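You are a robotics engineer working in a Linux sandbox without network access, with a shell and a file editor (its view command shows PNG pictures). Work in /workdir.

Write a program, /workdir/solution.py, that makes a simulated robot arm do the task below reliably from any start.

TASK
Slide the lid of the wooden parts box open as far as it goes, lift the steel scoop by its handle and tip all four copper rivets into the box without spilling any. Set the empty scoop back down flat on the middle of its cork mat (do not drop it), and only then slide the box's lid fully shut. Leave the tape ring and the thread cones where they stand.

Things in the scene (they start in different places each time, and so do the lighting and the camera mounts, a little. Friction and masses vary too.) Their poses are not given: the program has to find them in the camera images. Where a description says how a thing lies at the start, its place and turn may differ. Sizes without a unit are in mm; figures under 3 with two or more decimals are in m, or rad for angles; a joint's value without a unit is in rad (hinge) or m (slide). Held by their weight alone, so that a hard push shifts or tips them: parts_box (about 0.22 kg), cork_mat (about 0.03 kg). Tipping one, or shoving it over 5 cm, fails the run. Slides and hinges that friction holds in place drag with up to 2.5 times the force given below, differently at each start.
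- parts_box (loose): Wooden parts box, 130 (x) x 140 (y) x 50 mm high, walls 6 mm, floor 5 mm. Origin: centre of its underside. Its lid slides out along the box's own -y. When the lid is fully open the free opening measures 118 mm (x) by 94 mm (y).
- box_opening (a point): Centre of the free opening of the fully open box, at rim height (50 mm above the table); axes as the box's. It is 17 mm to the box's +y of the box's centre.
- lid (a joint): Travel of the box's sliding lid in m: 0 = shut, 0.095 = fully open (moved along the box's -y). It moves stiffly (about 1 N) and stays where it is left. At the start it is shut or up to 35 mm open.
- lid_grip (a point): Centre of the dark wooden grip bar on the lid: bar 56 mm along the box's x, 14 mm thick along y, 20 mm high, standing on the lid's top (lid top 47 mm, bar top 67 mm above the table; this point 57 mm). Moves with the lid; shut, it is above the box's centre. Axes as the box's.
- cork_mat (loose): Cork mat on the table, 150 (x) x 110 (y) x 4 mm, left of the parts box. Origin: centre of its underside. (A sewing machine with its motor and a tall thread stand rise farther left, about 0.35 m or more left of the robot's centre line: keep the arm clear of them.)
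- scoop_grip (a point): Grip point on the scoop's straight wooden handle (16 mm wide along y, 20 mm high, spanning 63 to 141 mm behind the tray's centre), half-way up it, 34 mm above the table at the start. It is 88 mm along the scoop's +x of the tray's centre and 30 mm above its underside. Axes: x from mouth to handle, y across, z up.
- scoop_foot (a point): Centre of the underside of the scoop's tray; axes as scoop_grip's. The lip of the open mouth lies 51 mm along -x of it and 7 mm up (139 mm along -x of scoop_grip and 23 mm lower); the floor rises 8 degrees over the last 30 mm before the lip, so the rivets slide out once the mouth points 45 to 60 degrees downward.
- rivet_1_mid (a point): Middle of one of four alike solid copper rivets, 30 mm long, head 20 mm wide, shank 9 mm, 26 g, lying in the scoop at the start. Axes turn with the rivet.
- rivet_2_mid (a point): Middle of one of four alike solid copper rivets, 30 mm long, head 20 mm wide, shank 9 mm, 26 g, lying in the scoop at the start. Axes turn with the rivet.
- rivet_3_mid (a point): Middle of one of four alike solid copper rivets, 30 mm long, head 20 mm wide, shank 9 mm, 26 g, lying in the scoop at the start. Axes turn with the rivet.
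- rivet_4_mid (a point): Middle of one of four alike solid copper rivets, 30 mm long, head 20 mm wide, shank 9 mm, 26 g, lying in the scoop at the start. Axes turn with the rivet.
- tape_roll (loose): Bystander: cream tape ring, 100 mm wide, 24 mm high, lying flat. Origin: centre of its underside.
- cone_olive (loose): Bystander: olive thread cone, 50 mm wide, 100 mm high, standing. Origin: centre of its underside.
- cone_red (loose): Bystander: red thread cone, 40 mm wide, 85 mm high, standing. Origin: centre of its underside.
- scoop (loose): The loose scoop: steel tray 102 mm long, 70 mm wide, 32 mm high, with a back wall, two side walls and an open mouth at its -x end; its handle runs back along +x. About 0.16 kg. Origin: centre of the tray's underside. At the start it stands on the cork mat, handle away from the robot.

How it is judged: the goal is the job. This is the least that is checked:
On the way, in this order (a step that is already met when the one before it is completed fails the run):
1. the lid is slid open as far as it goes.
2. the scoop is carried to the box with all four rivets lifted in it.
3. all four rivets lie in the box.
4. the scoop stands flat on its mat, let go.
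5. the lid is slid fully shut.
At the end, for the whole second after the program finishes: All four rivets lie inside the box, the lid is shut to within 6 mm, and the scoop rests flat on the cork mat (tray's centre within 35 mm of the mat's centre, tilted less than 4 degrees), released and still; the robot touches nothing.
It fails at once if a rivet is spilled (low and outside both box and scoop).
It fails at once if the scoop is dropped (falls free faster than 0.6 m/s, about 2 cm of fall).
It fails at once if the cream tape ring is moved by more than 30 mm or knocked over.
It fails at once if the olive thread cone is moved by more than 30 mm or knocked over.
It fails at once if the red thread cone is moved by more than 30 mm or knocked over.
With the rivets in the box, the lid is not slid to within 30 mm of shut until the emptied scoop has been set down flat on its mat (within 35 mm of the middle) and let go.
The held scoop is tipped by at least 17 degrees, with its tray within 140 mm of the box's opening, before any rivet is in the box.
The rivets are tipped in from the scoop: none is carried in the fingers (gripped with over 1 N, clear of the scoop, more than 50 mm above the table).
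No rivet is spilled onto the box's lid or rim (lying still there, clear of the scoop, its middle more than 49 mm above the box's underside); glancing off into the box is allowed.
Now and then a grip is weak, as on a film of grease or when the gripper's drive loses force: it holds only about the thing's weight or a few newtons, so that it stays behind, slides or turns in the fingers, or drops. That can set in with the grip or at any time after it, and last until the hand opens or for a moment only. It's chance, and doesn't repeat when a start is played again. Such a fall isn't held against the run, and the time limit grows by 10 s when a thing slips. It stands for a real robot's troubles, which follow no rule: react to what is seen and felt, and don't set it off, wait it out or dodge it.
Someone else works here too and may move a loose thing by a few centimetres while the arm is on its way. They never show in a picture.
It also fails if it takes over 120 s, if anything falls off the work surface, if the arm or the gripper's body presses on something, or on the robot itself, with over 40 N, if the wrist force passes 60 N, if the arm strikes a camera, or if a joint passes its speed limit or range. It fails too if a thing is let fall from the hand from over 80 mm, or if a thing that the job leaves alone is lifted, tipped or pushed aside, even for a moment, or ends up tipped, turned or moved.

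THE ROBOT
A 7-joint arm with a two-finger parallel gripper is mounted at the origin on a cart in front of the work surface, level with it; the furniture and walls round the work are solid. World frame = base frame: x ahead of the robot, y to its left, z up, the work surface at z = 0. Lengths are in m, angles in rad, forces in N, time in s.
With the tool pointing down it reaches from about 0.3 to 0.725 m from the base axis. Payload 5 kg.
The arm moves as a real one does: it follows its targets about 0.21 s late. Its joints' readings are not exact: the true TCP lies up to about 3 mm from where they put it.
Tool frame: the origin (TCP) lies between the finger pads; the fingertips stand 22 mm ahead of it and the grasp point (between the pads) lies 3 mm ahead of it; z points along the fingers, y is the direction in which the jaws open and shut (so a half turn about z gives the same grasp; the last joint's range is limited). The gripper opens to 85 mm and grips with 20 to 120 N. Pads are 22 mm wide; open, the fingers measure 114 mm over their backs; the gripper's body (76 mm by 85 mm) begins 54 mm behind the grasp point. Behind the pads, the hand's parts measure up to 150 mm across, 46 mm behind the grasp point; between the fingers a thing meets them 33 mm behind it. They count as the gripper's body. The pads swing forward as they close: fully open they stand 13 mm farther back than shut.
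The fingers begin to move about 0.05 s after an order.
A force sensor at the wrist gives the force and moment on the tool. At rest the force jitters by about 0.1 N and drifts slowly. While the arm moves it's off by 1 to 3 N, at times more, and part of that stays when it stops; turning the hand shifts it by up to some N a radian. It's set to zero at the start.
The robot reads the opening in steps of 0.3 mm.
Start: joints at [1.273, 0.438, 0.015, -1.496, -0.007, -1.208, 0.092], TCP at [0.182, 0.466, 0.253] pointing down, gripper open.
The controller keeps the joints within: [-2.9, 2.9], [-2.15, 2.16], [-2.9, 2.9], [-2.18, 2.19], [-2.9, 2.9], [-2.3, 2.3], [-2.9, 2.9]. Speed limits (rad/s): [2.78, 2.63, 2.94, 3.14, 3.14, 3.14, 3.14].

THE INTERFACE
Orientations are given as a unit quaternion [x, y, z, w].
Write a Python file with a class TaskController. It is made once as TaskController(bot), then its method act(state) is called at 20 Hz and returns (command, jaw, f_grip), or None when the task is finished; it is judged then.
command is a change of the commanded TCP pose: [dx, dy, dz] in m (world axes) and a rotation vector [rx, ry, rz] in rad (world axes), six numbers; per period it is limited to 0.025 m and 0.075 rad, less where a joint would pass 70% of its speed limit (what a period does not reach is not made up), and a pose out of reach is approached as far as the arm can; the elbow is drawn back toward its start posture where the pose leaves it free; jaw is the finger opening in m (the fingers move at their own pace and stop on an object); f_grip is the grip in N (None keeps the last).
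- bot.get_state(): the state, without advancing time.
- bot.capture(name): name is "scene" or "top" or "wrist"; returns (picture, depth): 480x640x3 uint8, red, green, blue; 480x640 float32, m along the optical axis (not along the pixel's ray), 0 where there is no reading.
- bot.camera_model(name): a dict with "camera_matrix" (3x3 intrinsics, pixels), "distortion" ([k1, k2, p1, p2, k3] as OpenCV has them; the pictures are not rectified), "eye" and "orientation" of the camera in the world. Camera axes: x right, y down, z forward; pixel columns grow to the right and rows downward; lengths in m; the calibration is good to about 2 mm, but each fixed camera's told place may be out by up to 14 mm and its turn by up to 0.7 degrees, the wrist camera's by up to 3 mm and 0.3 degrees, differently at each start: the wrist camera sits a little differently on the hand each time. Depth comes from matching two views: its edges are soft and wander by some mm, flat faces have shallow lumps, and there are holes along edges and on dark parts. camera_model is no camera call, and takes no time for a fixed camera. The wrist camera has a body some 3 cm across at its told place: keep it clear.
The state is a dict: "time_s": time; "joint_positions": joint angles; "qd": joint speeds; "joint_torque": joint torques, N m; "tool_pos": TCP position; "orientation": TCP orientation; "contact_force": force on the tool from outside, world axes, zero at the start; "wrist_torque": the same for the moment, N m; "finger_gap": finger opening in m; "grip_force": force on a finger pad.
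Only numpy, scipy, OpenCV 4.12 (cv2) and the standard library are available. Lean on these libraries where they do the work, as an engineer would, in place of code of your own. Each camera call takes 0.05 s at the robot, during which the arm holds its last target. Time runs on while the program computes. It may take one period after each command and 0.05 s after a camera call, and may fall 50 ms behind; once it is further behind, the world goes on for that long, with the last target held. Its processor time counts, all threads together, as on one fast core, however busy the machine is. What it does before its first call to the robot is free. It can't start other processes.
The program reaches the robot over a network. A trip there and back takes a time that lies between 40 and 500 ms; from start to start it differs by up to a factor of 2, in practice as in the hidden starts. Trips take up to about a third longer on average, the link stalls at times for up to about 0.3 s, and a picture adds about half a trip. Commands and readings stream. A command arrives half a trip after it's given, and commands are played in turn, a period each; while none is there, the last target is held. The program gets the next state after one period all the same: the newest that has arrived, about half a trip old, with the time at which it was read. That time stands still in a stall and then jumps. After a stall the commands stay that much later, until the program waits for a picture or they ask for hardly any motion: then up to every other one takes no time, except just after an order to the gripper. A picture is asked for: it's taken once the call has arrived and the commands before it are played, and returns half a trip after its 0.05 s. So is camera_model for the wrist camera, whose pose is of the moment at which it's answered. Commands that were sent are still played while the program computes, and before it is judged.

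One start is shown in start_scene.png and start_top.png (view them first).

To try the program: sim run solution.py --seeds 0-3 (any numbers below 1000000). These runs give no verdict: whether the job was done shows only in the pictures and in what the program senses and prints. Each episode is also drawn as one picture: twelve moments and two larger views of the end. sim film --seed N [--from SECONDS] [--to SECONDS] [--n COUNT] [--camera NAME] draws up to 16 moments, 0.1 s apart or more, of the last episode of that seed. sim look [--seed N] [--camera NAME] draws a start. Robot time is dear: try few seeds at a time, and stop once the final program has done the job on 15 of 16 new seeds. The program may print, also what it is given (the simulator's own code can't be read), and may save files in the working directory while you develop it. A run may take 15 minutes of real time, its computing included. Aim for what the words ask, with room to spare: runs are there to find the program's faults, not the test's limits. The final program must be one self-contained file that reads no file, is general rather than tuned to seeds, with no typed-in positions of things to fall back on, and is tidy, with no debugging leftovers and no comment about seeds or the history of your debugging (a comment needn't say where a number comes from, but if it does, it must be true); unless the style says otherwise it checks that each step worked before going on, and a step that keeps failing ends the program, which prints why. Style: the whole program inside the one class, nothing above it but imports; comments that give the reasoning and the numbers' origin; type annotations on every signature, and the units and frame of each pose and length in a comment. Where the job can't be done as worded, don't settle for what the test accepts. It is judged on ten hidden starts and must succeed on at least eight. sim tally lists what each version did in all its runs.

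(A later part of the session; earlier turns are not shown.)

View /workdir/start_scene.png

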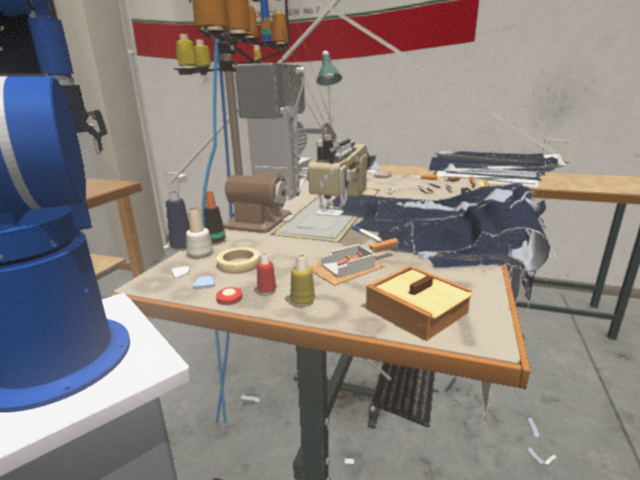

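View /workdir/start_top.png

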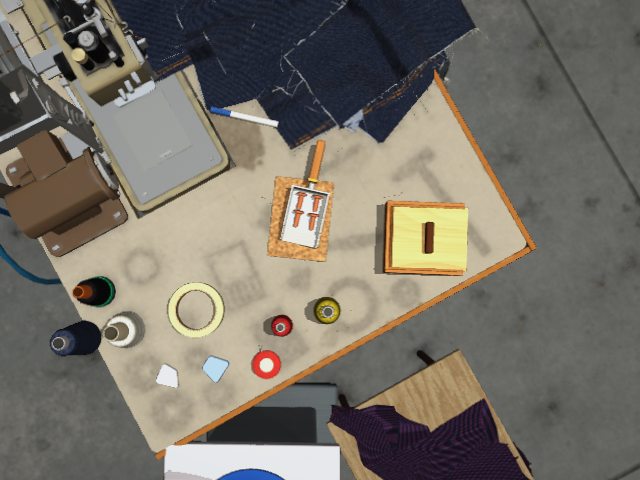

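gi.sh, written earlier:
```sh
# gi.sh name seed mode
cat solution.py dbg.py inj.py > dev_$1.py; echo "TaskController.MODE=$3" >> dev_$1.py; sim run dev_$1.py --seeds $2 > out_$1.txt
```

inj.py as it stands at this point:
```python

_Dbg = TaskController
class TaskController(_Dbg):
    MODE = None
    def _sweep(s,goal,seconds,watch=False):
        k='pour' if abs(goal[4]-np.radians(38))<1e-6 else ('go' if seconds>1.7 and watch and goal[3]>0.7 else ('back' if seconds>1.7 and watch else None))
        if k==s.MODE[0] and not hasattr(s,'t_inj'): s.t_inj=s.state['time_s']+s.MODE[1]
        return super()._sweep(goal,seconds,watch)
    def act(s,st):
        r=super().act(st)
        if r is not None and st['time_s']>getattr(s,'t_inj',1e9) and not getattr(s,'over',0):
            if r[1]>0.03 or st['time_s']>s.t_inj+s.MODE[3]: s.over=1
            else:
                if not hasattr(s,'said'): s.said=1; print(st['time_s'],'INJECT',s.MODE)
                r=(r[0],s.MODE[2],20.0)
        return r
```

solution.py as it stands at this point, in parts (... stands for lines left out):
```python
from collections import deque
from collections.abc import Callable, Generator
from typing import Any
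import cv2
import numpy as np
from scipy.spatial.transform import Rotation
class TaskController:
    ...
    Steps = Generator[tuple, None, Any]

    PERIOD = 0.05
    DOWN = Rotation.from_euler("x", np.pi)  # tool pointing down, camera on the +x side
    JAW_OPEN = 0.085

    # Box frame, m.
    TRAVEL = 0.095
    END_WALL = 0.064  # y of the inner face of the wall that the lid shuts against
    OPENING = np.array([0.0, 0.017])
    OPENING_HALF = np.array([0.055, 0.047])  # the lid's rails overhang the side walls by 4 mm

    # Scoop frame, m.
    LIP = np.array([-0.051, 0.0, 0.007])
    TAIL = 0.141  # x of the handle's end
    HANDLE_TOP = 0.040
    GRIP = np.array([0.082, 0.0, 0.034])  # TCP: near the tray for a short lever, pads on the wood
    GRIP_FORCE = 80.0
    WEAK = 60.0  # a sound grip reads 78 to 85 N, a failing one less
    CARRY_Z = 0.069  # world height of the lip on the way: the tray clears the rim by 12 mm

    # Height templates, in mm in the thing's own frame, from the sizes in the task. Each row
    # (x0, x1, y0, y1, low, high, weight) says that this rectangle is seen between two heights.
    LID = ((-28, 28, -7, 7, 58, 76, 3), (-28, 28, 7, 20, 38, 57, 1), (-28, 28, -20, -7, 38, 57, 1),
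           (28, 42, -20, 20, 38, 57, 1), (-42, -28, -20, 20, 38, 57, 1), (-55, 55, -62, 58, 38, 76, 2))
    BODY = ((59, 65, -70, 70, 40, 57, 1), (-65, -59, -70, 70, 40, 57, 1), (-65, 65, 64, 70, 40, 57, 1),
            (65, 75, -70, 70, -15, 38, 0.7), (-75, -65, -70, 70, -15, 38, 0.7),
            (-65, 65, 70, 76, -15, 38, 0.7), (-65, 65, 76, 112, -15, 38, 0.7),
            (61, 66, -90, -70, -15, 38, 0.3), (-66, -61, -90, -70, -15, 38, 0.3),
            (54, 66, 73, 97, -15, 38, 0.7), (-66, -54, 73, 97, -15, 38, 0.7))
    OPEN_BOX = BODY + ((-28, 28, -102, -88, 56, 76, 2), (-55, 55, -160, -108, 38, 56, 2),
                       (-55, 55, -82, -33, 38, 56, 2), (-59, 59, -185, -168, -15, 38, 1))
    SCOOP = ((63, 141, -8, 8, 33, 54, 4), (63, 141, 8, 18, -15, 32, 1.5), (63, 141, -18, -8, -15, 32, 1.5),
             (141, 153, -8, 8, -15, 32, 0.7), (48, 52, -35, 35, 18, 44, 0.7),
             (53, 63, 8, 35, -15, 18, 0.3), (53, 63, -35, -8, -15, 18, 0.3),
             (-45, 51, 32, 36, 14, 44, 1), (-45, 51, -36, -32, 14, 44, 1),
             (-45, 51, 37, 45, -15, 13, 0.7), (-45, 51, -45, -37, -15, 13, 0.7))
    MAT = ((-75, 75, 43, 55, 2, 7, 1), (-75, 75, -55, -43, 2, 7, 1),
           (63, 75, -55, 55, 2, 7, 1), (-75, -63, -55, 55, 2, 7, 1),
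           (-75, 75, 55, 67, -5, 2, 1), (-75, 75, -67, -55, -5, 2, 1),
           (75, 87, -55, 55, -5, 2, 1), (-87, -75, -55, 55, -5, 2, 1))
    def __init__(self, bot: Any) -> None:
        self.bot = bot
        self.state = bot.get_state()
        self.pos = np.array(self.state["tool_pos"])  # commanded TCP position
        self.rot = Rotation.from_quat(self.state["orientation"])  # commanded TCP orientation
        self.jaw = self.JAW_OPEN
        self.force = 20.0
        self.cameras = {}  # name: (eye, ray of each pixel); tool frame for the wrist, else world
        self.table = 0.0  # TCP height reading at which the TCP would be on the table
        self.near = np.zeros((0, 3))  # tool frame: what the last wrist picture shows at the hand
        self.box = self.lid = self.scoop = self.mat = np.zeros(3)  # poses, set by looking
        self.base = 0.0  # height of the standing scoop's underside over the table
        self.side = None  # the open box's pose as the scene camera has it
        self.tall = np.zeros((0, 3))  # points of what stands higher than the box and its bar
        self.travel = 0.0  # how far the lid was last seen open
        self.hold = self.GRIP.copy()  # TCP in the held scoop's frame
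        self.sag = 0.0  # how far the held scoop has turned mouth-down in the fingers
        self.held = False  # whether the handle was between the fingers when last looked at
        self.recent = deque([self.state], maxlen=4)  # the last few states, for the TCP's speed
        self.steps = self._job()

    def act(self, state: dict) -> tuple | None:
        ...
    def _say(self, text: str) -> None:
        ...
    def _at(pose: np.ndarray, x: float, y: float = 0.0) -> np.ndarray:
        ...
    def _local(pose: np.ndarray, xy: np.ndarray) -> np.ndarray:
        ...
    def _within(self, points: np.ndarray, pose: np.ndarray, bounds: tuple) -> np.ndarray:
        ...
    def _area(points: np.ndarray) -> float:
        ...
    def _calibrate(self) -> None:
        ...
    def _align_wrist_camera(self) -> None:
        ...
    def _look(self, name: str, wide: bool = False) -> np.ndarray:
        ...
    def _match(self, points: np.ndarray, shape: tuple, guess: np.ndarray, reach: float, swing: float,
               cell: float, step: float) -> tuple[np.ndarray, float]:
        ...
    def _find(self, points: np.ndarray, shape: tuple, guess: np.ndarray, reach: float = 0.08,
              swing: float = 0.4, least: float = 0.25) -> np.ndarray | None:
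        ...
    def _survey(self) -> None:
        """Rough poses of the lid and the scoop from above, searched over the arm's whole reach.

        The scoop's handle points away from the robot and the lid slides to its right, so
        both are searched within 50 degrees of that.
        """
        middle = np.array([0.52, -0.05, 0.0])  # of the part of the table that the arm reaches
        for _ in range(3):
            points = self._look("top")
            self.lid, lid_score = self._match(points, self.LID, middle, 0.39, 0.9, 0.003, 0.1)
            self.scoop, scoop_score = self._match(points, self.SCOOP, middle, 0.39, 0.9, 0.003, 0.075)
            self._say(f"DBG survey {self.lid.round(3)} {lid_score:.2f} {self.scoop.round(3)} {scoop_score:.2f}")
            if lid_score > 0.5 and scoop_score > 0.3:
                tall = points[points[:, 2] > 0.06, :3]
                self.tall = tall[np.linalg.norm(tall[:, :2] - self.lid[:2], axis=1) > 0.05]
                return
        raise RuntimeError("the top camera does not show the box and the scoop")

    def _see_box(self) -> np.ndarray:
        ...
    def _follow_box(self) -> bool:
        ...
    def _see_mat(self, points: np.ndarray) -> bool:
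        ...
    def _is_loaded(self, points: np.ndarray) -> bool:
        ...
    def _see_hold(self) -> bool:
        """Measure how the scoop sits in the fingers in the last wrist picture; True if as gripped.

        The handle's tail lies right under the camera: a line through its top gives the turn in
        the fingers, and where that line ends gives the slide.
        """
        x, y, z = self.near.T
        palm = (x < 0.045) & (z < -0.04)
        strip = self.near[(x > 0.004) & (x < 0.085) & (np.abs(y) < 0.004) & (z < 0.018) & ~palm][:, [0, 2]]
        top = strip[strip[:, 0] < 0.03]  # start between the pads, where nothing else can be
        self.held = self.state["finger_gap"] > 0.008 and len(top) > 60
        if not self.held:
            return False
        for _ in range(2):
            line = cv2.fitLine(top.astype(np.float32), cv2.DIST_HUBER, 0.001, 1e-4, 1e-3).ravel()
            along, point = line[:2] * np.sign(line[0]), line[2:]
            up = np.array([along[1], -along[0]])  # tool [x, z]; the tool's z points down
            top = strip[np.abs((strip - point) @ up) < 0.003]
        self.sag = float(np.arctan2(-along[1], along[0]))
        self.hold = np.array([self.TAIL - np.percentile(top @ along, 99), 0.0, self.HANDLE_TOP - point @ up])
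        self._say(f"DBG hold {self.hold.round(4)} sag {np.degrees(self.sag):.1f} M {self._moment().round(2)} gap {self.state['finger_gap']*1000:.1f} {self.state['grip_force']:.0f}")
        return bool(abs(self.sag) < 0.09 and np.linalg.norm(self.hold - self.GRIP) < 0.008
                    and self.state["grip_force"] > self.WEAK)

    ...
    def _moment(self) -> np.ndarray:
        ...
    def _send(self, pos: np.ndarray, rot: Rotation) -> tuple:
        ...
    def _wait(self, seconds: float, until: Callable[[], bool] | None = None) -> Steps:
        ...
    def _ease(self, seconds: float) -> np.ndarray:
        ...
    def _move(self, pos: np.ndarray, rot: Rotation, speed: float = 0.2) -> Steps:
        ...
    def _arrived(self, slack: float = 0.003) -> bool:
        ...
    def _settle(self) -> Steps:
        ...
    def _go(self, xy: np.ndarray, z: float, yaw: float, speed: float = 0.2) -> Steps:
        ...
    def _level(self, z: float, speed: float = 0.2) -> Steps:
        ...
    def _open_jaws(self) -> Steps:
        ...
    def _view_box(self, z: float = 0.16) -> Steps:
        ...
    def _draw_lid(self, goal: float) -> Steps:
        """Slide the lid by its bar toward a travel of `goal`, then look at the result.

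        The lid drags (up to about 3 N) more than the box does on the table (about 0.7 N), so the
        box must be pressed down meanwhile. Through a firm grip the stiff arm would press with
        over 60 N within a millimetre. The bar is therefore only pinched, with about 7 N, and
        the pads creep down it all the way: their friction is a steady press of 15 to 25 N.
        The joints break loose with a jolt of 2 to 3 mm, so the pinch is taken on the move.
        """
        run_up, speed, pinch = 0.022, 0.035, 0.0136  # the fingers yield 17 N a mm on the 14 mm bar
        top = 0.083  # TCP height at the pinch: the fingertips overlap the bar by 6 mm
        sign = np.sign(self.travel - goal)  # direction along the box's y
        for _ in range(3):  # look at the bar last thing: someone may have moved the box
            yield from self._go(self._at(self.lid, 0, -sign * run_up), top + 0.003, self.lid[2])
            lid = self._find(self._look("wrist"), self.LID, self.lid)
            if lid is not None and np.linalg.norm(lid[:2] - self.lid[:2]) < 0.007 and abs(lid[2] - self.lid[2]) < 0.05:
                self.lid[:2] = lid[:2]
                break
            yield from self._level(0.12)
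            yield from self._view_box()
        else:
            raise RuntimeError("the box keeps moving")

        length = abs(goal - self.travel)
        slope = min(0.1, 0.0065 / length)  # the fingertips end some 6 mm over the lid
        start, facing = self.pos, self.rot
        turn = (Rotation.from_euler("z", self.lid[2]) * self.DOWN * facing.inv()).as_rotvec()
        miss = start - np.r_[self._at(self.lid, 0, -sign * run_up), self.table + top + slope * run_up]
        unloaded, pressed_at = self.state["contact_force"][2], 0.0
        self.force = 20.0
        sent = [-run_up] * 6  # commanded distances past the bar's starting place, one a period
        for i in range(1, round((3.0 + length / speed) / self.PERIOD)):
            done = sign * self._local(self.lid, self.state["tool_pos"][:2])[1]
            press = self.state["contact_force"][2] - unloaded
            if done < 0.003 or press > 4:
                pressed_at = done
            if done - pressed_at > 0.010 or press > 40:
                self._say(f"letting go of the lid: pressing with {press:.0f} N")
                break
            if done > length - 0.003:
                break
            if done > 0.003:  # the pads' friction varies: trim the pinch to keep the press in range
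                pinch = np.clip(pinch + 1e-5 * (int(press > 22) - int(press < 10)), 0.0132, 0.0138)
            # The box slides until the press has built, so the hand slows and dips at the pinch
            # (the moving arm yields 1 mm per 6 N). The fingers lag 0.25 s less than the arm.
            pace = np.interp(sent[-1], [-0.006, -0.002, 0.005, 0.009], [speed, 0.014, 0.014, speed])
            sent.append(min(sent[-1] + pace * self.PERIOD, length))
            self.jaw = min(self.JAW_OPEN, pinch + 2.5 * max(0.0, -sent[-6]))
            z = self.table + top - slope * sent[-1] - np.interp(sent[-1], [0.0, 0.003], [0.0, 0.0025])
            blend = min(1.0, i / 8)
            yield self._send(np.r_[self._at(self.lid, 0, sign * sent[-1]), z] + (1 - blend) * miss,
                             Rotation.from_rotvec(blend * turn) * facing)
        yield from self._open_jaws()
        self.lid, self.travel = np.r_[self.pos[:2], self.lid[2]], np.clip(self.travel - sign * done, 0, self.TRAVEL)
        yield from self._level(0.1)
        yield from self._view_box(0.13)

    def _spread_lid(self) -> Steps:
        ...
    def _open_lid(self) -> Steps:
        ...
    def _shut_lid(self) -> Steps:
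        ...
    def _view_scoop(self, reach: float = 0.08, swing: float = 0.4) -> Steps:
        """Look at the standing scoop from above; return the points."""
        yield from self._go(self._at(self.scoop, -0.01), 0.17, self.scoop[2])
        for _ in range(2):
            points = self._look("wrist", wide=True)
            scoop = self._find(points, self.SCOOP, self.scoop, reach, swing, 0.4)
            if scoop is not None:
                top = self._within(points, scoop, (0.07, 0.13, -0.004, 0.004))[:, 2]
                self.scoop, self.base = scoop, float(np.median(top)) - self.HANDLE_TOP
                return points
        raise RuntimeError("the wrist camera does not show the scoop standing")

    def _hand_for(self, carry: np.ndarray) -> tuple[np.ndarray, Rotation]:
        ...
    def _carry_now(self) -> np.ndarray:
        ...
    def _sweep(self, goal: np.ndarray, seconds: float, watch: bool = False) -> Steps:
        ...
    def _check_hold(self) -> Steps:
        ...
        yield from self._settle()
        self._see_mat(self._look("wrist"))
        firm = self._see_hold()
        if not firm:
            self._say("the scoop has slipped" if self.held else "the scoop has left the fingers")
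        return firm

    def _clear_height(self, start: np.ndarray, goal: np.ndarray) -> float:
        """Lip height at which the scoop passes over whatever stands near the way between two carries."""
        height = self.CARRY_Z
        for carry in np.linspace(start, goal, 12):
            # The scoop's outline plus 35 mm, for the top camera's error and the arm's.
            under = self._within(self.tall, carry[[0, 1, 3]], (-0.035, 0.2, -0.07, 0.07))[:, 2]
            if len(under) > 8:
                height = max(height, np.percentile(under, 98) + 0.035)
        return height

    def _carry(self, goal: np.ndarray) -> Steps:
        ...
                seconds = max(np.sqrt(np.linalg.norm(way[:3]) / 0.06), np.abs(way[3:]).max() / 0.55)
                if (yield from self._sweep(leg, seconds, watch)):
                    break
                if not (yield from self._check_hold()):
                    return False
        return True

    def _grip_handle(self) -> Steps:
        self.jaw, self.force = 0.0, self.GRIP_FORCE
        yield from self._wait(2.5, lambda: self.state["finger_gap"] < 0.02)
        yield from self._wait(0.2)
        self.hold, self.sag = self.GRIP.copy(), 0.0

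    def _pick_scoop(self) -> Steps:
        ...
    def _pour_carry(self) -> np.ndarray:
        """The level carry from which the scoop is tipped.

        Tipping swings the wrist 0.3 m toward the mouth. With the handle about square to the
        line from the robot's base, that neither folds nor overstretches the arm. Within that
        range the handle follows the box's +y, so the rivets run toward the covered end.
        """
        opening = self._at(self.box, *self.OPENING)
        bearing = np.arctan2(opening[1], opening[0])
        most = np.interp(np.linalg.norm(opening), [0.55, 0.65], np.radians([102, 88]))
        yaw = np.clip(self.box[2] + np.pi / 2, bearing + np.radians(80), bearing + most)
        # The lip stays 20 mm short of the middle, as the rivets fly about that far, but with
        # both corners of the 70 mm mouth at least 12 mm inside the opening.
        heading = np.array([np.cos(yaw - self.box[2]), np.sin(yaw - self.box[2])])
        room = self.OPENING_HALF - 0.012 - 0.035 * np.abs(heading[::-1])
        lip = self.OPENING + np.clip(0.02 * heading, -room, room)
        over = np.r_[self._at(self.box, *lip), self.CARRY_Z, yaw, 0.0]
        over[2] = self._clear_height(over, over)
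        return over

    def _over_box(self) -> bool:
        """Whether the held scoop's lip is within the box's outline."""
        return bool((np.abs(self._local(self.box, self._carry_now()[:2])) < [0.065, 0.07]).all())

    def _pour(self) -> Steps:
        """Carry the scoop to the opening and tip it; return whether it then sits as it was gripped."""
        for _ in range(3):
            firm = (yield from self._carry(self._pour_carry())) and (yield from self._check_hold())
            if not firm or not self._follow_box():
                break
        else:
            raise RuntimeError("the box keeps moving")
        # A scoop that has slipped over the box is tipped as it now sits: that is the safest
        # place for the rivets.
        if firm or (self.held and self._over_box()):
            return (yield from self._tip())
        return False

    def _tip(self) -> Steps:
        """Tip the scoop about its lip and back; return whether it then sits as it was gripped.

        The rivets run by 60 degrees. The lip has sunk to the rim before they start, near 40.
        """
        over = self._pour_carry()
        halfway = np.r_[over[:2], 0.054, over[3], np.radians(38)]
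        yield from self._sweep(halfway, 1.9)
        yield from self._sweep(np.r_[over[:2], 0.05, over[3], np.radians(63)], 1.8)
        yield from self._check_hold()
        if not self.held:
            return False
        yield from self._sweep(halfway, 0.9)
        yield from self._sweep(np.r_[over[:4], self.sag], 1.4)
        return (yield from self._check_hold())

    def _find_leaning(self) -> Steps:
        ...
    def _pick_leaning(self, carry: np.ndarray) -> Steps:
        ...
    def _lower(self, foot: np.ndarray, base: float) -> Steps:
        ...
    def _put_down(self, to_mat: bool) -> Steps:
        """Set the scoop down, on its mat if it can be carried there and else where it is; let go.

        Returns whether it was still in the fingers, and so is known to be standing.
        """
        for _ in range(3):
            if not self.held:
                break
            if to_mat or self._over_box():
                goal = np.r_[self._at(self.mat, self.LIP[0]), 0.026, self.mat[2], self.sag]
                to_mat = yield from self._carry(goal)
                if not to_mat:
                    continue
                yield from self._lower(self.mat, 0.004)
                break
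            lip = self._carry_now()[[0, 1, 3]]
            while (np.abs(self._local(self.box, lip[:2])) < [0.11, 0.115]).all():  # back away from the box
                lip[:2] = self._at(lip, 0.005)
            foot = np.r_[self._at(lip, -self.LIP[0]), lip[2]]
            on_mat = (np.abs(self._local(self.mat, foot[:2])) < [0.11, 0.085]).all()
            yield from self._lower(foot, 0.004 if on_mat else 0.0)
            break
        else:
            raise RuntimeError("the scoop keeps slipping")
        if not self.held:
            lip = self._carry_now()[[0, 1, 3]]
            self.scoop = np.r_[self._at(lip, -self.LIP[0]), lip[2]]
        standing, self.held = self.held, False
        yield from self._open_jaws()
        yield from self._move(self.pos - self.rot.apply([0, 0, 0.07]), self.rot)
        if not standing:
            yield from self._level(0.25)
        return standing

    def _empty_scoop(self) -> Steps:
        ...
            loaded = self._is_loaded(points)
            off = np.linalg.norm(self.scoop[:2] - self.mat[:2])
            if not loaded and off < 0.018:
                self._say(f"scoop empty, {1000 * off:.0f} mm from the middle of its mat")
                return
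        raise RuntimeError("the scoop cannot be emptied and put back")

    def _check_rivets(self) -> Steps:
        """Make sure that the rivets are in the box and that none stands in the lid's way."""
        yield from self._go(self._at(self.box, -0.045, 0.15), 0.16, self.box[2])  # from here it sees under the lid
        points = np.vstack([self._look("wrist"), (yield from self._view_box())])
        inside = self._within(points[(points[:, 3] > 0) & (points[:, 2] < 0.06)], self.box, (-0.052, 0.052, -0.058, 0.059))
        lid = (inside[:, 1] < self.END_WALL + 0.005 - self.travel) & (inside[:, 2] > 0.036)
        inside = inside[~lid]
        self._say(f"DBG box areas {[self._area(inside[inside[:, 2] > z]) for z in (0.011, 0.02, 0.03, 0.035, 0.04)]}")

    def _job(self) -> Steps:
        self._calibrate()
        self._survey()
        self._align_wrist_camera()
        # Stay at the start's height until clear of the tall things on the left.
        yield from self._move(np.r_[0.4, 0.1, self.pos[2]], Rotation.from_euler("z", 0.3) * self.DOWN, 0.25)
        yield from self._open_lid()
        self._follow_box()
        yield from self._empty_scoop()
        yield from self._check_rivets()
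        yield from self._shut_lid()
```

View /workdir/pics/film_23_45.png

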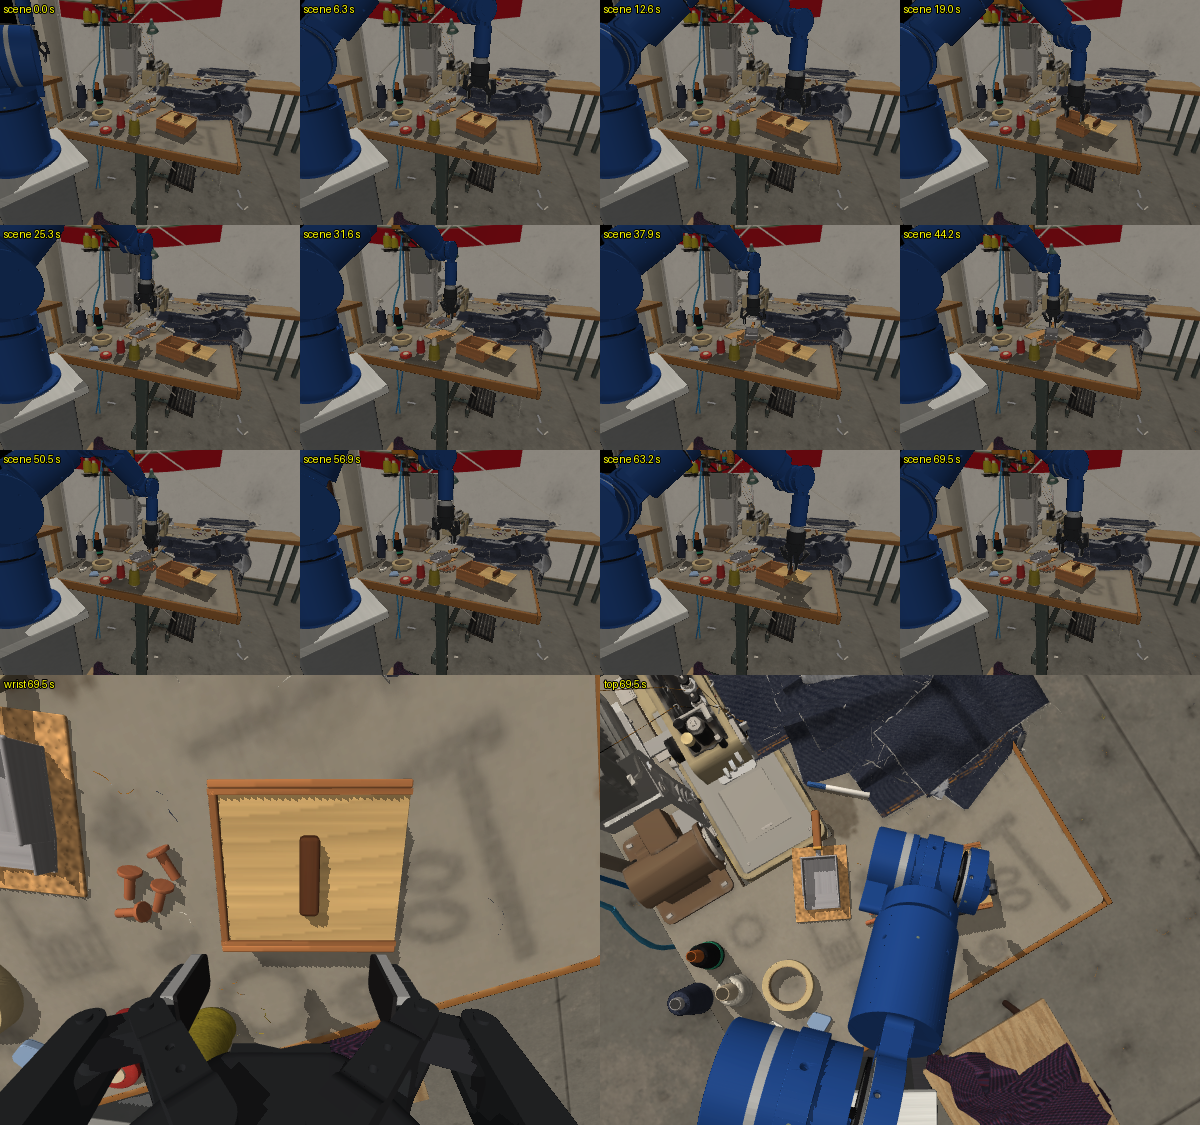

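```bash
cd /workdir; cat > e3.py <<'E'
exec(open('ed.py').read())
rep("    CARRY_Z = 0.069  # world height of the lip on the way: the tray clears the rim by 12 mm\n","""    LOW_Z = 0.030  # height of the lip over the table while the loaded scoop is on its way
    CARRY_Z = 0.069  # the same over the box: the tray clears the rim by 12 mm
""")
rep("        self.travel = 0.0  #","        self.clutter = np.zeros((0, 3))  # points of anything round the scoop, seen from the wrist\n        self.travel = 0.0  #")
cut("    def _clear_height(","    def _grip_handle(",'''    def _clear_height(self, start: np.ndarray, goal: np.ndarray, least: float) -> float:
        """Lip height, `least` or more, that takes the scoop over whatever is between two carries.

        The scoop's outline is widened by 12 mm for what the wrist camera saw, and by 35 mm for
        the tall things, which only the less exact top camera is sure to have seen.
        """
        height = least
        for carry in np.linspace(start, goal, 16):
            for points, margin, above in ((self.clutter, 0.012, 0.022), (self.tall, 0.035, 0.035)):
                outline = (-margin, 0.19, -0.035 - margin, 0.035 + margin)
                under = self._within(points, carry[[0, 1, 3]], outline)[:, 2]
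                if len(under) > 8:
                    height = max(height, np.percentile(under, 98) + above)
        return height

    def _carry(self, legs: list[np.ndarray]) -> Steps:
        """Take the scoop through these carries in turn; False if it slips on the way."""
        self._say(f"DBG carry {np.round(legs,3).tolist()}")
        for leg in legs:
            for watch in (True, True, False):  # a false alarm costs a look
                way = leg - self._carry_now()
                seconds = max(np.sqrt(np.linalg.norm(way[:3]) / 0.06), np.abs(way[3:]).max() / 0.55)
                if (yield from self._sweep(leg, seconds, watch)):
                    break
                if not (yield from self._check_hold()):
                    return False
        return True

    def _way_to(self, goal: np.ndarray, least: float) -> list[np.ndarray]:
        """Two carries: up to a clear height of `least` or more, and across to over the goal."""
        start = self._carry_now()
        height = self._clear_height(start, goal, least)
        return [np.r_[start[:2], height, start[3], goal[4]], np.r_[goal[:2], height, goal[3:]]]

    def _off_box(self, carry: np.ndarray) -> np.ndarray:
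        """The carry drawn back along its handle until the whole lip is 22 mm clear of the box."""
        carry = carry.copy()
        while True:
            lip = np.array([self._at(carry[[0, 1, 3]], 0, y) for y in (-0.035, 0, 0.035)])
            if (np.abs(self._local(self.box, lip)) - self.BOX_HALF).max(axis=1).min() > 0.022:
                return carry
            carry[:2] = self._at(carry[[0, 1, 3]], 0.002)

''')
rep("    END_WALL =","    BOX_HALF = np.array([0.065, 0.070])\n    END_WALL =")
rep("    RIM = 0.050\n" if "    RIM = 0.050\n" in s else "    TRAVEL = 0.095\n","    TRAVEL = 0.095\n")
rep("< [0.065, 0.07]).all())","< self.BOX_HALF).all())")
rep("self._clear_height(over, over)","self._clear_height(over, over, self.CARRY_Z)")
cut("    def _pour(","        # A scoop that has slipped over",'''    def _pour(self) -> Steps:
        """Carry the scoop to the opening and tip it; return whether it then sits as it was gripped.

        If the grip fails the tray swings down until it lands, and from rim height that throws
        the rivets out. So it travels low, and at the box only its mouth is raised, the hand
        following once the rim is there to catch it.
        """
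        self._follow_box()
        over = self._pour_carry()
        legs = self._way_to(self._off_box(over), self.LOW_Z)
        rise = over[2] + 0.004 - legs[-1][2]
        if rise > 0:
            legs.append(legs[-1] + [0, 0, rise, 0, -np.arcsin(rise / (self.GRIP[0] - self.LIP[0]))])
        for _ in range(3):
            firm = (yield from self._carry(legs + [over])) and (yield from self._check_hold())
            if not firm or not self._follow_box():
                break
            legs, over = [], self._pour_carry()
        else:
            raise RuntimeError("the box keeps moving")
''')
cut("        for _ in range(3):\n            if not self.held:\n                break","        if not self.held:\n            lip = self._carry_now()",'''        goal = np.r_[self._at(self.mat, self.LIP[0]), 0.026, self.mat[2], self.sag]
        if to_mat and (yield from self._carry(self._way_to(goal, self.CARRY_Z) + [goal])):
            yield from self._lower(self.mat, 0.004)
        elif self.held:
            if self._over_box():
                yield from self._sweep(self._off_box(np.r_[self._pour_carry()[:4], 0.0]), 2.0)
                yield from self._check_hold()
            if self.held:
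                lip = self._off_box(self._carry_now())[[0, 1, 3]]
                foot = np.r_[self._at(lip, 0.005 - self.LIP[0]), lip[2]]
                on_mat = (np.abs(self._local(self.mat, foot[:2])) < [0.11, 0.085]).all()
                yield from self._lower(foot, 0.004 if on_mat else 0.0)
''')
rep("""                self.scoop, self.base = scoop, float(np.median(top)) - self.HANDLE_TOP
""","""                self.scoop, self.base = scoop, float(np.median(top)) - self.HANDLE_TOP
                raised = points[(points[:, 2] > 0.01) & (points[:, 2] < 0.11) & (points[:, 3] > 0), :3][::3]
                x, y = self._local(scoop, raised[:, :2]).T
                self.clutter = raised[(x < -0.06) | (x > 0.15) | (np.abs(y) > np.where(x < 0.06, 0.044, 0.016))]
""")
cut("    def _check_rivets(","    def _job(",'''    def _check_rivets(self) -> Steps:
        """Make sure that the rivets have landed in the box, looking under the lid as well.

        They hide each other and hug the walls, so four show as 850 to 1450 mm^2: enough to
        tell a missed pour, not to count them.
        """
        yield from self._go(self._at(self.box, -0.045, 0.15), 0.16, self.box[2])
        points = np.vstack([self._look("wrist"), (yield from self._view_box())])
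        points = points[(points[:, 3] > 0) & (points[:, 2] > 0.011) & (points[:, 2] < 0.036)]
        area = self._area(self._within(points, self.box, (-0.052, 0.052, -0.058, 0.059)))
        if area < 400:
            raise RuntimeError("the rivets are not in the box")
        self._say(f"rivets in the box, {area:.0f} mm^2 of them in view")

''')
save()
E
python3 e3.py; python3 - <<'E'
s=open('/workdir/inj.py').read()
s=s.replace("('back' if seconds>1.7 and watch else None))","('back' if seconds>1.7 and watch else ('rise' if goal[4]<-0.1 else None)))")
open('/workdir/inj.py','w').write(s)
E
sh gi.sh a 45 "('go',0.8,0.0159,99)" & sh gi.sh b 46 "('pour',1.2,0.0159,99)" & sh gi.sh c 42 "('rise',1.0,0.0159,99)" & sh gi.sh d 41 "('pour',2.2,0.019,1.0)" & wait; cat out_[abcd].txt | grep -v "'LID'\|'MAT'\|DBG cam\|DBG side\|printed\|travel\|survey\|spread"
```

```text
seed 45: stopped at 90.34 s: the program stopped with an error, or used up its computing time (90.34 s, 2.05 s of it while the program computed)
  peaks (forces smoothed over 0.04 s; joint_speed as a share of its limit): {'wrist_N': 31.89, 'joint_speed': 0.28}
    Traceback (most recent call last):
      File "/workdir/dev_a.py", line 877, in act
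        r=super().act(st)
      File "/workdir/dev_a.py", line 865, in act
        for x in s.bot.shots: _pk.dump(('shot',x),s._f)
                              ~~~~~~~~^^^^^^^^^^^^^^^^^
    OSError: [Errno 27] File too large
    d/r_1799226943535.pk
      5.5 s  DBG ['BODY'] [ 0.5605 -0.1991  0.1832] 0.54 table 0.4
     13.5 s  DBG ['BODY'] [ 0.5611 -0.2005  0.1791] 0.51 table 0.4
     21.3 s  DBG ['BODY'] [ 0.5608 -0.1985  0.1733] 0.51 table 0.5
     21.3 s  lid open, 95 mm
     24.1 s  DBG ['SCOOP'] [0.5605 0.0657 0.158 ] 0.78 table 0.6
     26.2 s  DBG ['SCOOP'] [0.5619 0.0671 0.1556] 0.75 table 0.6
     29.7 s  DBG hold [0.0832 0.     0.0345] sag -0.3 M [0.01 0.2  0.01] gap 14.6 78
     30.2 s  DBG carry [[0.51, 0.059, 0.03, 0.156, 0.0], [0.576, -0.09, 0.03, 1.376, 0.0], [0.576, -0.09, 0.076, 1.376, -0.357], [0.562, -0.162, 0.072, 1.376, 0.0]]
    31.2167 INJECT ('go', 0.8, 0.0159, 99)
     31.6 s  DBG sweep cut [0.03 0.19 0.  ] [-0.03  0.02 -0.05] 0.01586
     32.5 s  DBG hold [0.0835 0.     0.0352] sag 9.1 M [ 0.06  0.11 -0.  ] gap 15.9 5
     32.5 s  the scoop has slipped
     35.4 s  DBG touch -0.0001 0.0017 [-0.00165864 -0.06635992 -0.01734228]
     38.7 s  DBG ['SCOOP'] [0.5885 0.025  0.7868] 0.81 table 0.7
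     38.7 s  DBG load 1188.0 base 4.0
     40.8 s  DBG ['SCOOP'] [0.589  0.0267 0.7892] 0.75 table 0.7
     44.2 s  DBG hold [0.0829 0.     0.0351] sag -0.3 M [ 0.01  0.08 -0.03] gap 14.6 79
     44.6 s  DBG carry [[0.552, -0.01, 0.03, 0.789, 0.0], [0.576, -0.09, 0.03, 1.376, 0.0], [0.576, -0.09, 0.076, 1.376, -0.356], [0.562, -0.162, 0.072, 1.376, 0.0]]
     46.9 s  DBG sweep cut [ 0.01  0.16 -0.  ] [0.01 0.34 0.01] 0.014559999999999998
     48.0 s  DBG hold [0.0831 0.     0.0371] sag 5.3 M [0.02 0.57 0.01] gap 14.6 79
     48.0 s  the scoop has slipped
     51.3 s  DBG touch -0.0000 0.0038 [1.26167564 0.15862805 0.15621294]
     54.3 s  DBG ['SCOOP'] [ 0.5877 -0.0361  1.3635] 0.81 table 1.2
     54.3 s  DBG load 880.0 base 6.1
     56.4 s  DBG ['SCOOP'] [ 0.5878 -0.0335  1.3683] 0.76 table 1.2
     60.0 s  DBG hold [0.0835 0.     0.0361] sag 2.5 M [0.02 0.16 0.01] gap 14.6 78
     60.4 s  DBG carry [[0.578, -0.084, 0.03, 1.368, 0.0], [0.576, -0.09, 0.03, 1.376, 0.0], [0.576, -0.09, 0.076, 1.376, -0.355], [0.562, -0.162, 0.072, 1.376, 0.0]]
     61.9 s  DBG sweep cut [-0.01  0.24 -0.01] [0.01 0.45 0.02] 0.014559999999999998
     62.7 s  DBG hold [0.0833 0.     0.036 ] sag 2.4 M [-0.    0.63  0.01] gap 14.6 78
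     63.8 s  DBG sweep cut [-0.02  0.63  0.01] [0.   0.48 0.02] 0.014559999999999998
     64.8 s  DBG hold [0.0834 0.     0.036 ] sag 2.4 M [0.02 0.25 0.02] gap 14.6 78
     66.0 s  DBG hold [0.0834 0.     0.036 ] sag 2.4 M [ 0.02  0.21 -0.  ] gap 14.6 78
     70.9 s  DBG hold [0.0836 0.     0.0361] sag 3.9 M [ 0.07 -0.86  0.  ] gap 14.6 83
     74.4 s  DBG hold [0.0835 0.     0.0362] sag 4.1 M [ 0.01  0.1  -0.  ] gap 14.6 83
     74.4 s  DBG carry [[0.562, -0.162, 0.072, 1.376, 0.071], [0.51, 0.06, 0.072, 0.068, 0.071], [0.51, 0.06, 0.026, 0.068, 0.071]]
     80.9 s  DBG touch -0.0000 0.0041 [ 0.0059488  -0.40140035  0.01990462]
     84.2 s  DBG ['SCOOP'] [0.5639 0.0622 0.0685] 0.75 table 1.8
     84.2 s  DBG load 0.0 base 3.7
     84.2 s  scoop empty, 3 mm from the middle of its mat
     88.2 s  DBG ['BODY'] [ 0.5608 -0.1988  0.1773] 0.52 table 0.5
     88.2 s  rivets in the box, 1292 mm^2 of them in view
seed 45 drawn, picture: /workdir/pics/film_27_45.png
1 run
seed 46: ran (89.68 s, 1.66 s of it while the program computed)
  peaks (forces smoothed over 0.04 s; joint_speed as a share of its limit): {'wrist_N': 21.05, 'joint_speed': 0.26}
    d/r_1799226943881.pk
      6.0 s  DBG ['BODY'] [ 0.571  -0.2142 -0.0281] 0.49 table 0.9
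     14.0 s  DBG ['BODY'] [ 0.5729 -0.2145 -0.0278] 0.51 table 0.5
     21.9 s  DBG ['BODY'] [ 0.5743 -0.2113 -0.0357] 0.52 table -0.4
     21.9 s  lid open, 96 mm
     24.8 s  DBG ['SCOOP'] [ 0.5773 -0.0214 -0.0822] 0.79 table -0.3
     27.1 s  DBG ['SCOOP'] [ 0.5783 -0.0215 -0.0822] 0.75 table -0.3
     30.9 s  DBG hold [0.0834 0.     0.0344] sag -0.1 M [-0.01  0.14 -0.01] gap 14.6 78
     31.4 s  DBG carry [[0.526, -0.017, 0.034, -0.082, 0.0], [0.597, -0.111, 0.034, 1.315, 0.0], [0.597, -0.111, 0.077, 1.315, -0.326], [0.58, -0.175, 0.073, 1.315, 0.0]]
     35.3 s  DBG sweep cut [ 0.01  0.31 -0.  ] [-0.    0.47 -0.01] 0.014559999999999998
     36.9 s  DBG hold [0.0831 0.     0.0344] sag -0.0 M [-0.    0.45 -0.01] gap 14.6 78
     38.8 s  DBG hold [0.0831 0.     0.0345] sag -0.0 M [ 0.    0.16 -0.01] gap 14.6 78
    40.6 INJECT ('pour', 1.2, 0.0159, 99)
     44.0 s  DBG hold [0.0837 0.     0.0345] sag 5.5 M [ 0.02 -0.86  0.01] gap 15.9 5
     44.0 s  the scoop has slipped
     47.5 s  DBG hold [0.0843 0.     0.0347] sag 14.5 M [ 0.05 -0.15 -0.02] gap 15.9 5
     47.5 s  the scoop has slipped
     50.4 s  DBG hold [0.0859 0.     0.0357] sag 43.7 M [0.   0.31 0.01] gap 15.9 5
     50.4 s  the scoop has slipped
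     54.0 s  DBG touch -0.0001 0.0015 [-0.05817427 -0.03108174 -0.03426442]
     57.4 s  DBG ['SCOOP'] [ 0.6176 -0.0282  1.3194] 0.77 table 0.8
     57.4 s  DBG load 0.0 base 3.8
     59.5 s  DBG ['SCOOP'] [ 0.6188 -0.0257  1.3228] 0.73 table 0.8
     63.3 s  DBG hold [0.0835 0.     0.0357] sag -0.4 M [ 0.01  0.08 -0.01] gap 14.6 78
     63.3 s  DBG carry [[0.606, -0.077, 0.069, 1.323, -0.006], [0.54, -0.004, 0.069, -0.126, -0.006], [0.54, -0.004, 0.026, -0.126, -0.006]]
     71.2 s  DBG touch -0.0026 -0.0009 [ 0.00953475 -0.14940341  0.02780155]
     74.4 s  DBG ['SCOOP'] [ 0.5908 -0.01   -0.1262] 0.82 table 0.7
     74.4 s  DBG load 0.0 base 3.9
     74.4 s  scoop empty, 1 mm from the middle of its mat
     78.8 s  DBG ['BODY'] [ 0.5742 -0.2128 -0.0341] 0.52 table -0.4
     78.8 s  rivets in the box, 1304 mm^2 of them in view
     88.1 s  DBG ['BODY'] [ 0.575  -0.207  -0.0226] 0.55 table -0.2
     88.1 s  lid shut, 1 mm
seed 46 drawn, picture: /workdir/pics/film_29_46.png
1 run
seed 42: ran (82.28 s, 1.62 s of it while the program computed)
  peaks (forces smoothed over 0.04 s; joint_speed as a share of its limit): {'wrist_N': 21.37, 'joint_speed': 0.39}
    d/r_1799226943429.pk
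      5.8 s  DBG ['BODY'] [ 0.5997 -0.292   0.1234] 0.52 table -0.3
     13.5 s  DBG ['BODY'] [ 0.5998 -0.2923  0.1221] 0.50 table 0.4
     20.8 s  DBG ['BODY'] [ 0.5989 -0.29    0.1158] 0.52 table 0.1
     20.8 s  lid open, 95 mm
     23.8 s  DBG ['SCOOP'] [ 0.5342 -0.0122  0.257 ] 0.77 table 0.3
     25.8 s  DBG ['SCOOP'] [ 0.5355 -0.0114  0.263 ] 0.76 table 0.3
     29.2 s  DBG hold [0.0829 0.     0.035 ] sag -0.2 M [-0.01  0.15  0.07] gap 14.6 78
     29.7 s  DBG carry [[0.485, -0.025, 0.03, 0.263, 0.0], [0.644, -0.179, 0.03, 1.107, 0.0], [0.644, -0.179, 0.077, 1.107, -0.358], [0.606, -0.256, 0.073, 1.107, 0.0]]
     32.8 s  DBG sweep cut [-0.03  0.15 -0.01] [0.01 0.34 0.03] 0.014559999999999998
    32.975 INJECT ('rise', 1.0, 0.0159, 99)
     33.6 s  DBG hold [0.0839 0.     0.0375] sag 28.8 M [-0.01  0.34  0.06] gap 15.9 4
     33.6 s  the scoop has slipped
     37.1 s  DBG touch -0.0004 0.0013 [0.14674859 0.07595517 0.01605148]
     40.1 s  DBG ['SCOOP'] [ 0.6731 -0.1221  1.1108] 0.80 table 0.4
     40.1 s  DBG load 1260.0 base -0.1
     42.1 s  DBG ['SCOOP'] [ 0.6737 -0.1208  1.1108] 0.77 table 0.4
     45.6 s  DBG hold [0.0828 0.     0.0351] sag -0.4 M [0.   0.18 0.  ] gap 14.6 78
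     46.0 s  DBG carry [[0.651, -0.167, 0.049, 1.111, 0.0], [0.644, -0.179, 0.049, 1.107, 0.0], [0.644, -0.179, 0.077, 1.107, -0.211], [0.606, -0.256, 0.073, 1.107, 0.0]]
     48.1 s  DBG sweep cut [-0.01  0.25  0.06] [0.03 0.35 0.03] 0.014559999999999998
     49.1 s  DBG hold [0.0829 0.     0.0352] sag -0.2 M [-0.01  0.37  0.02] gap 14.6 78
     51.2 s  DBG hold [0.0828 0.     0.0352] sag -0.3 M [-0.    0.17  0.01] gap 14.6 78
     56.0 s  DBG hold [0.083  0.     0.0351] sag 0.5 M [ 0.06 -0.93 -0.1 ] gap 14.6 82
     59.2 s  DBG hold [0.0829 0.     0.0353] sag 0.7 M [0.01 0.1  0.03] gap 14.6 82
     59.2 s  DBG carry [[0.606, -0.256, 0.073, 1.107, 0.012], [0.492, -0.017, 0.073, 0.156, 0.012], [0.492, -0.017, 0.026, 0.156, 0.012]]
     65.2 s  DBG touch -0.0000 0.0016 [ 0.00437101 -0.08511574 -0.00629857]
     68.2 s  DBG ['SCOOP'] [ 0.5424 -0.0098  0.1609] 0.80 table 0.9
     68.2 s  DBG load 0.0 base 4.0
     68.2 s  scoop empty, 1 mm from the middle of its mat
     72.1 s  DBG ['BODY'] [ 0.599  -0.2901  0.1165] 0.52 table 0.1
     72.1 s  rivets in the box, 1176 mm^2 of them in view
     80.8 s  DBG ['BODY'] [ 0.5987 -0.2845  0.1225] 0.56 table 0.2
     80.8 s  lid shut, 1 mm
seed 42 drawn, picture: /workdir/pics/film_26_42.png
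1 run
seed 41: ran (53.36 s, 1.23 s of it while the program computed)
  peaks (forces smoothed over 0.04 s; joint_speed as a share of its limit): {'wrist_N': 20.28, 'joint_speed': 0.32}; upsets: ['parts_box was moved 15 mm at 4.2 s']
    d/r_1799226943742.pk
      5.8 s  DBG ['BODY'] [ 0.547  -0.1979  0.1924] 0.58 table 1.0
     13.6 s  DBG ['BODY'] [ 0.5485 -0.199   0.1912] 0.51 table 0.9
     21.3 s  DBG ['BODY'] [ 0.5483 -0.1967  0.184 ] 0.51 table 0.3
     21.3 s  lid open, 95 mm
     24.3 s  DBG ['SCOOP'] [ 0.556  0.041 -0.024] 0.77 table 0.4
     26.6 s  DBG ['SCOOP'] [ 0.5575  0.0415 -0.018 ] 0.73 table 0.4
     30.1 s  DBG hold [0.0814 0.     0.037 ] sag 1.1 M [ 0.    0.19 -0.  ] gap 14.6 80
     30.6 s  DBG carry [[0.508, 0.042, 0.03, -0.018, 0.0], [0.561, -0.087, 0.03, 1.402, 0.0], [0.561, -0.087, 0.077, 1.402, -0.358], [0.549, -0.16, 0.073, 1.402, 0.0]]
     34.1 s  DBG sweep cut [-0.01  0.14 -0.01] [-0.    0.28 -0.01] 0.014559999999999998
     35.5 s  DBG hold [0.0813 0.     0.037 ] sag 1.0 M [-0.01  0.48 -0.02] gap 14.6 80
     36.4 s  DBG sweep cut [ 0.01  0.47 -0.01] [0.06 0.59 0.01] 0.014559999999999998
     37.6 s  DBG hold [0.0813 0.     0.037 ] sag 1.0 M [0.03 0.44 0.01] gap 14.6 80
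     38.6 s  DBG sweep cut [0.03 0.44 0.01] [ 0.01  0.3  -0.01] 0.014559999999999998
     39.5 s  DBG hold [0.0814 0.     0.037 ] sag 1.1 M [ 0.01  0.14 -0.  ] gap 14.6 80
     40.2 s  DBG hold [0.0814 0.     0.037 ] sag 1.0 M [ 0.01  0.14 -0.  ] gap 14.6 80
    42.8417 INJECT ('pour', 2.2, 0.019, 1.0)
     45.1 s  the scoop has left the fingers
     49.6 s  DBG leaning points 0
     51.4 s  DBG ['SCOOP'] [ 0.529  -0.0364  1.6035] 0.39 table -0.6
     51.9 s  DBG ['SCOOP'] [ 0.5301 -0.0366  1.6047] 0.40 table 0.3
     51.9 s  giving up: the wrist camera does not show the scoop standing
seed 41 drawn, picture: /workdir/pics/film_28_41.png
1 run
```

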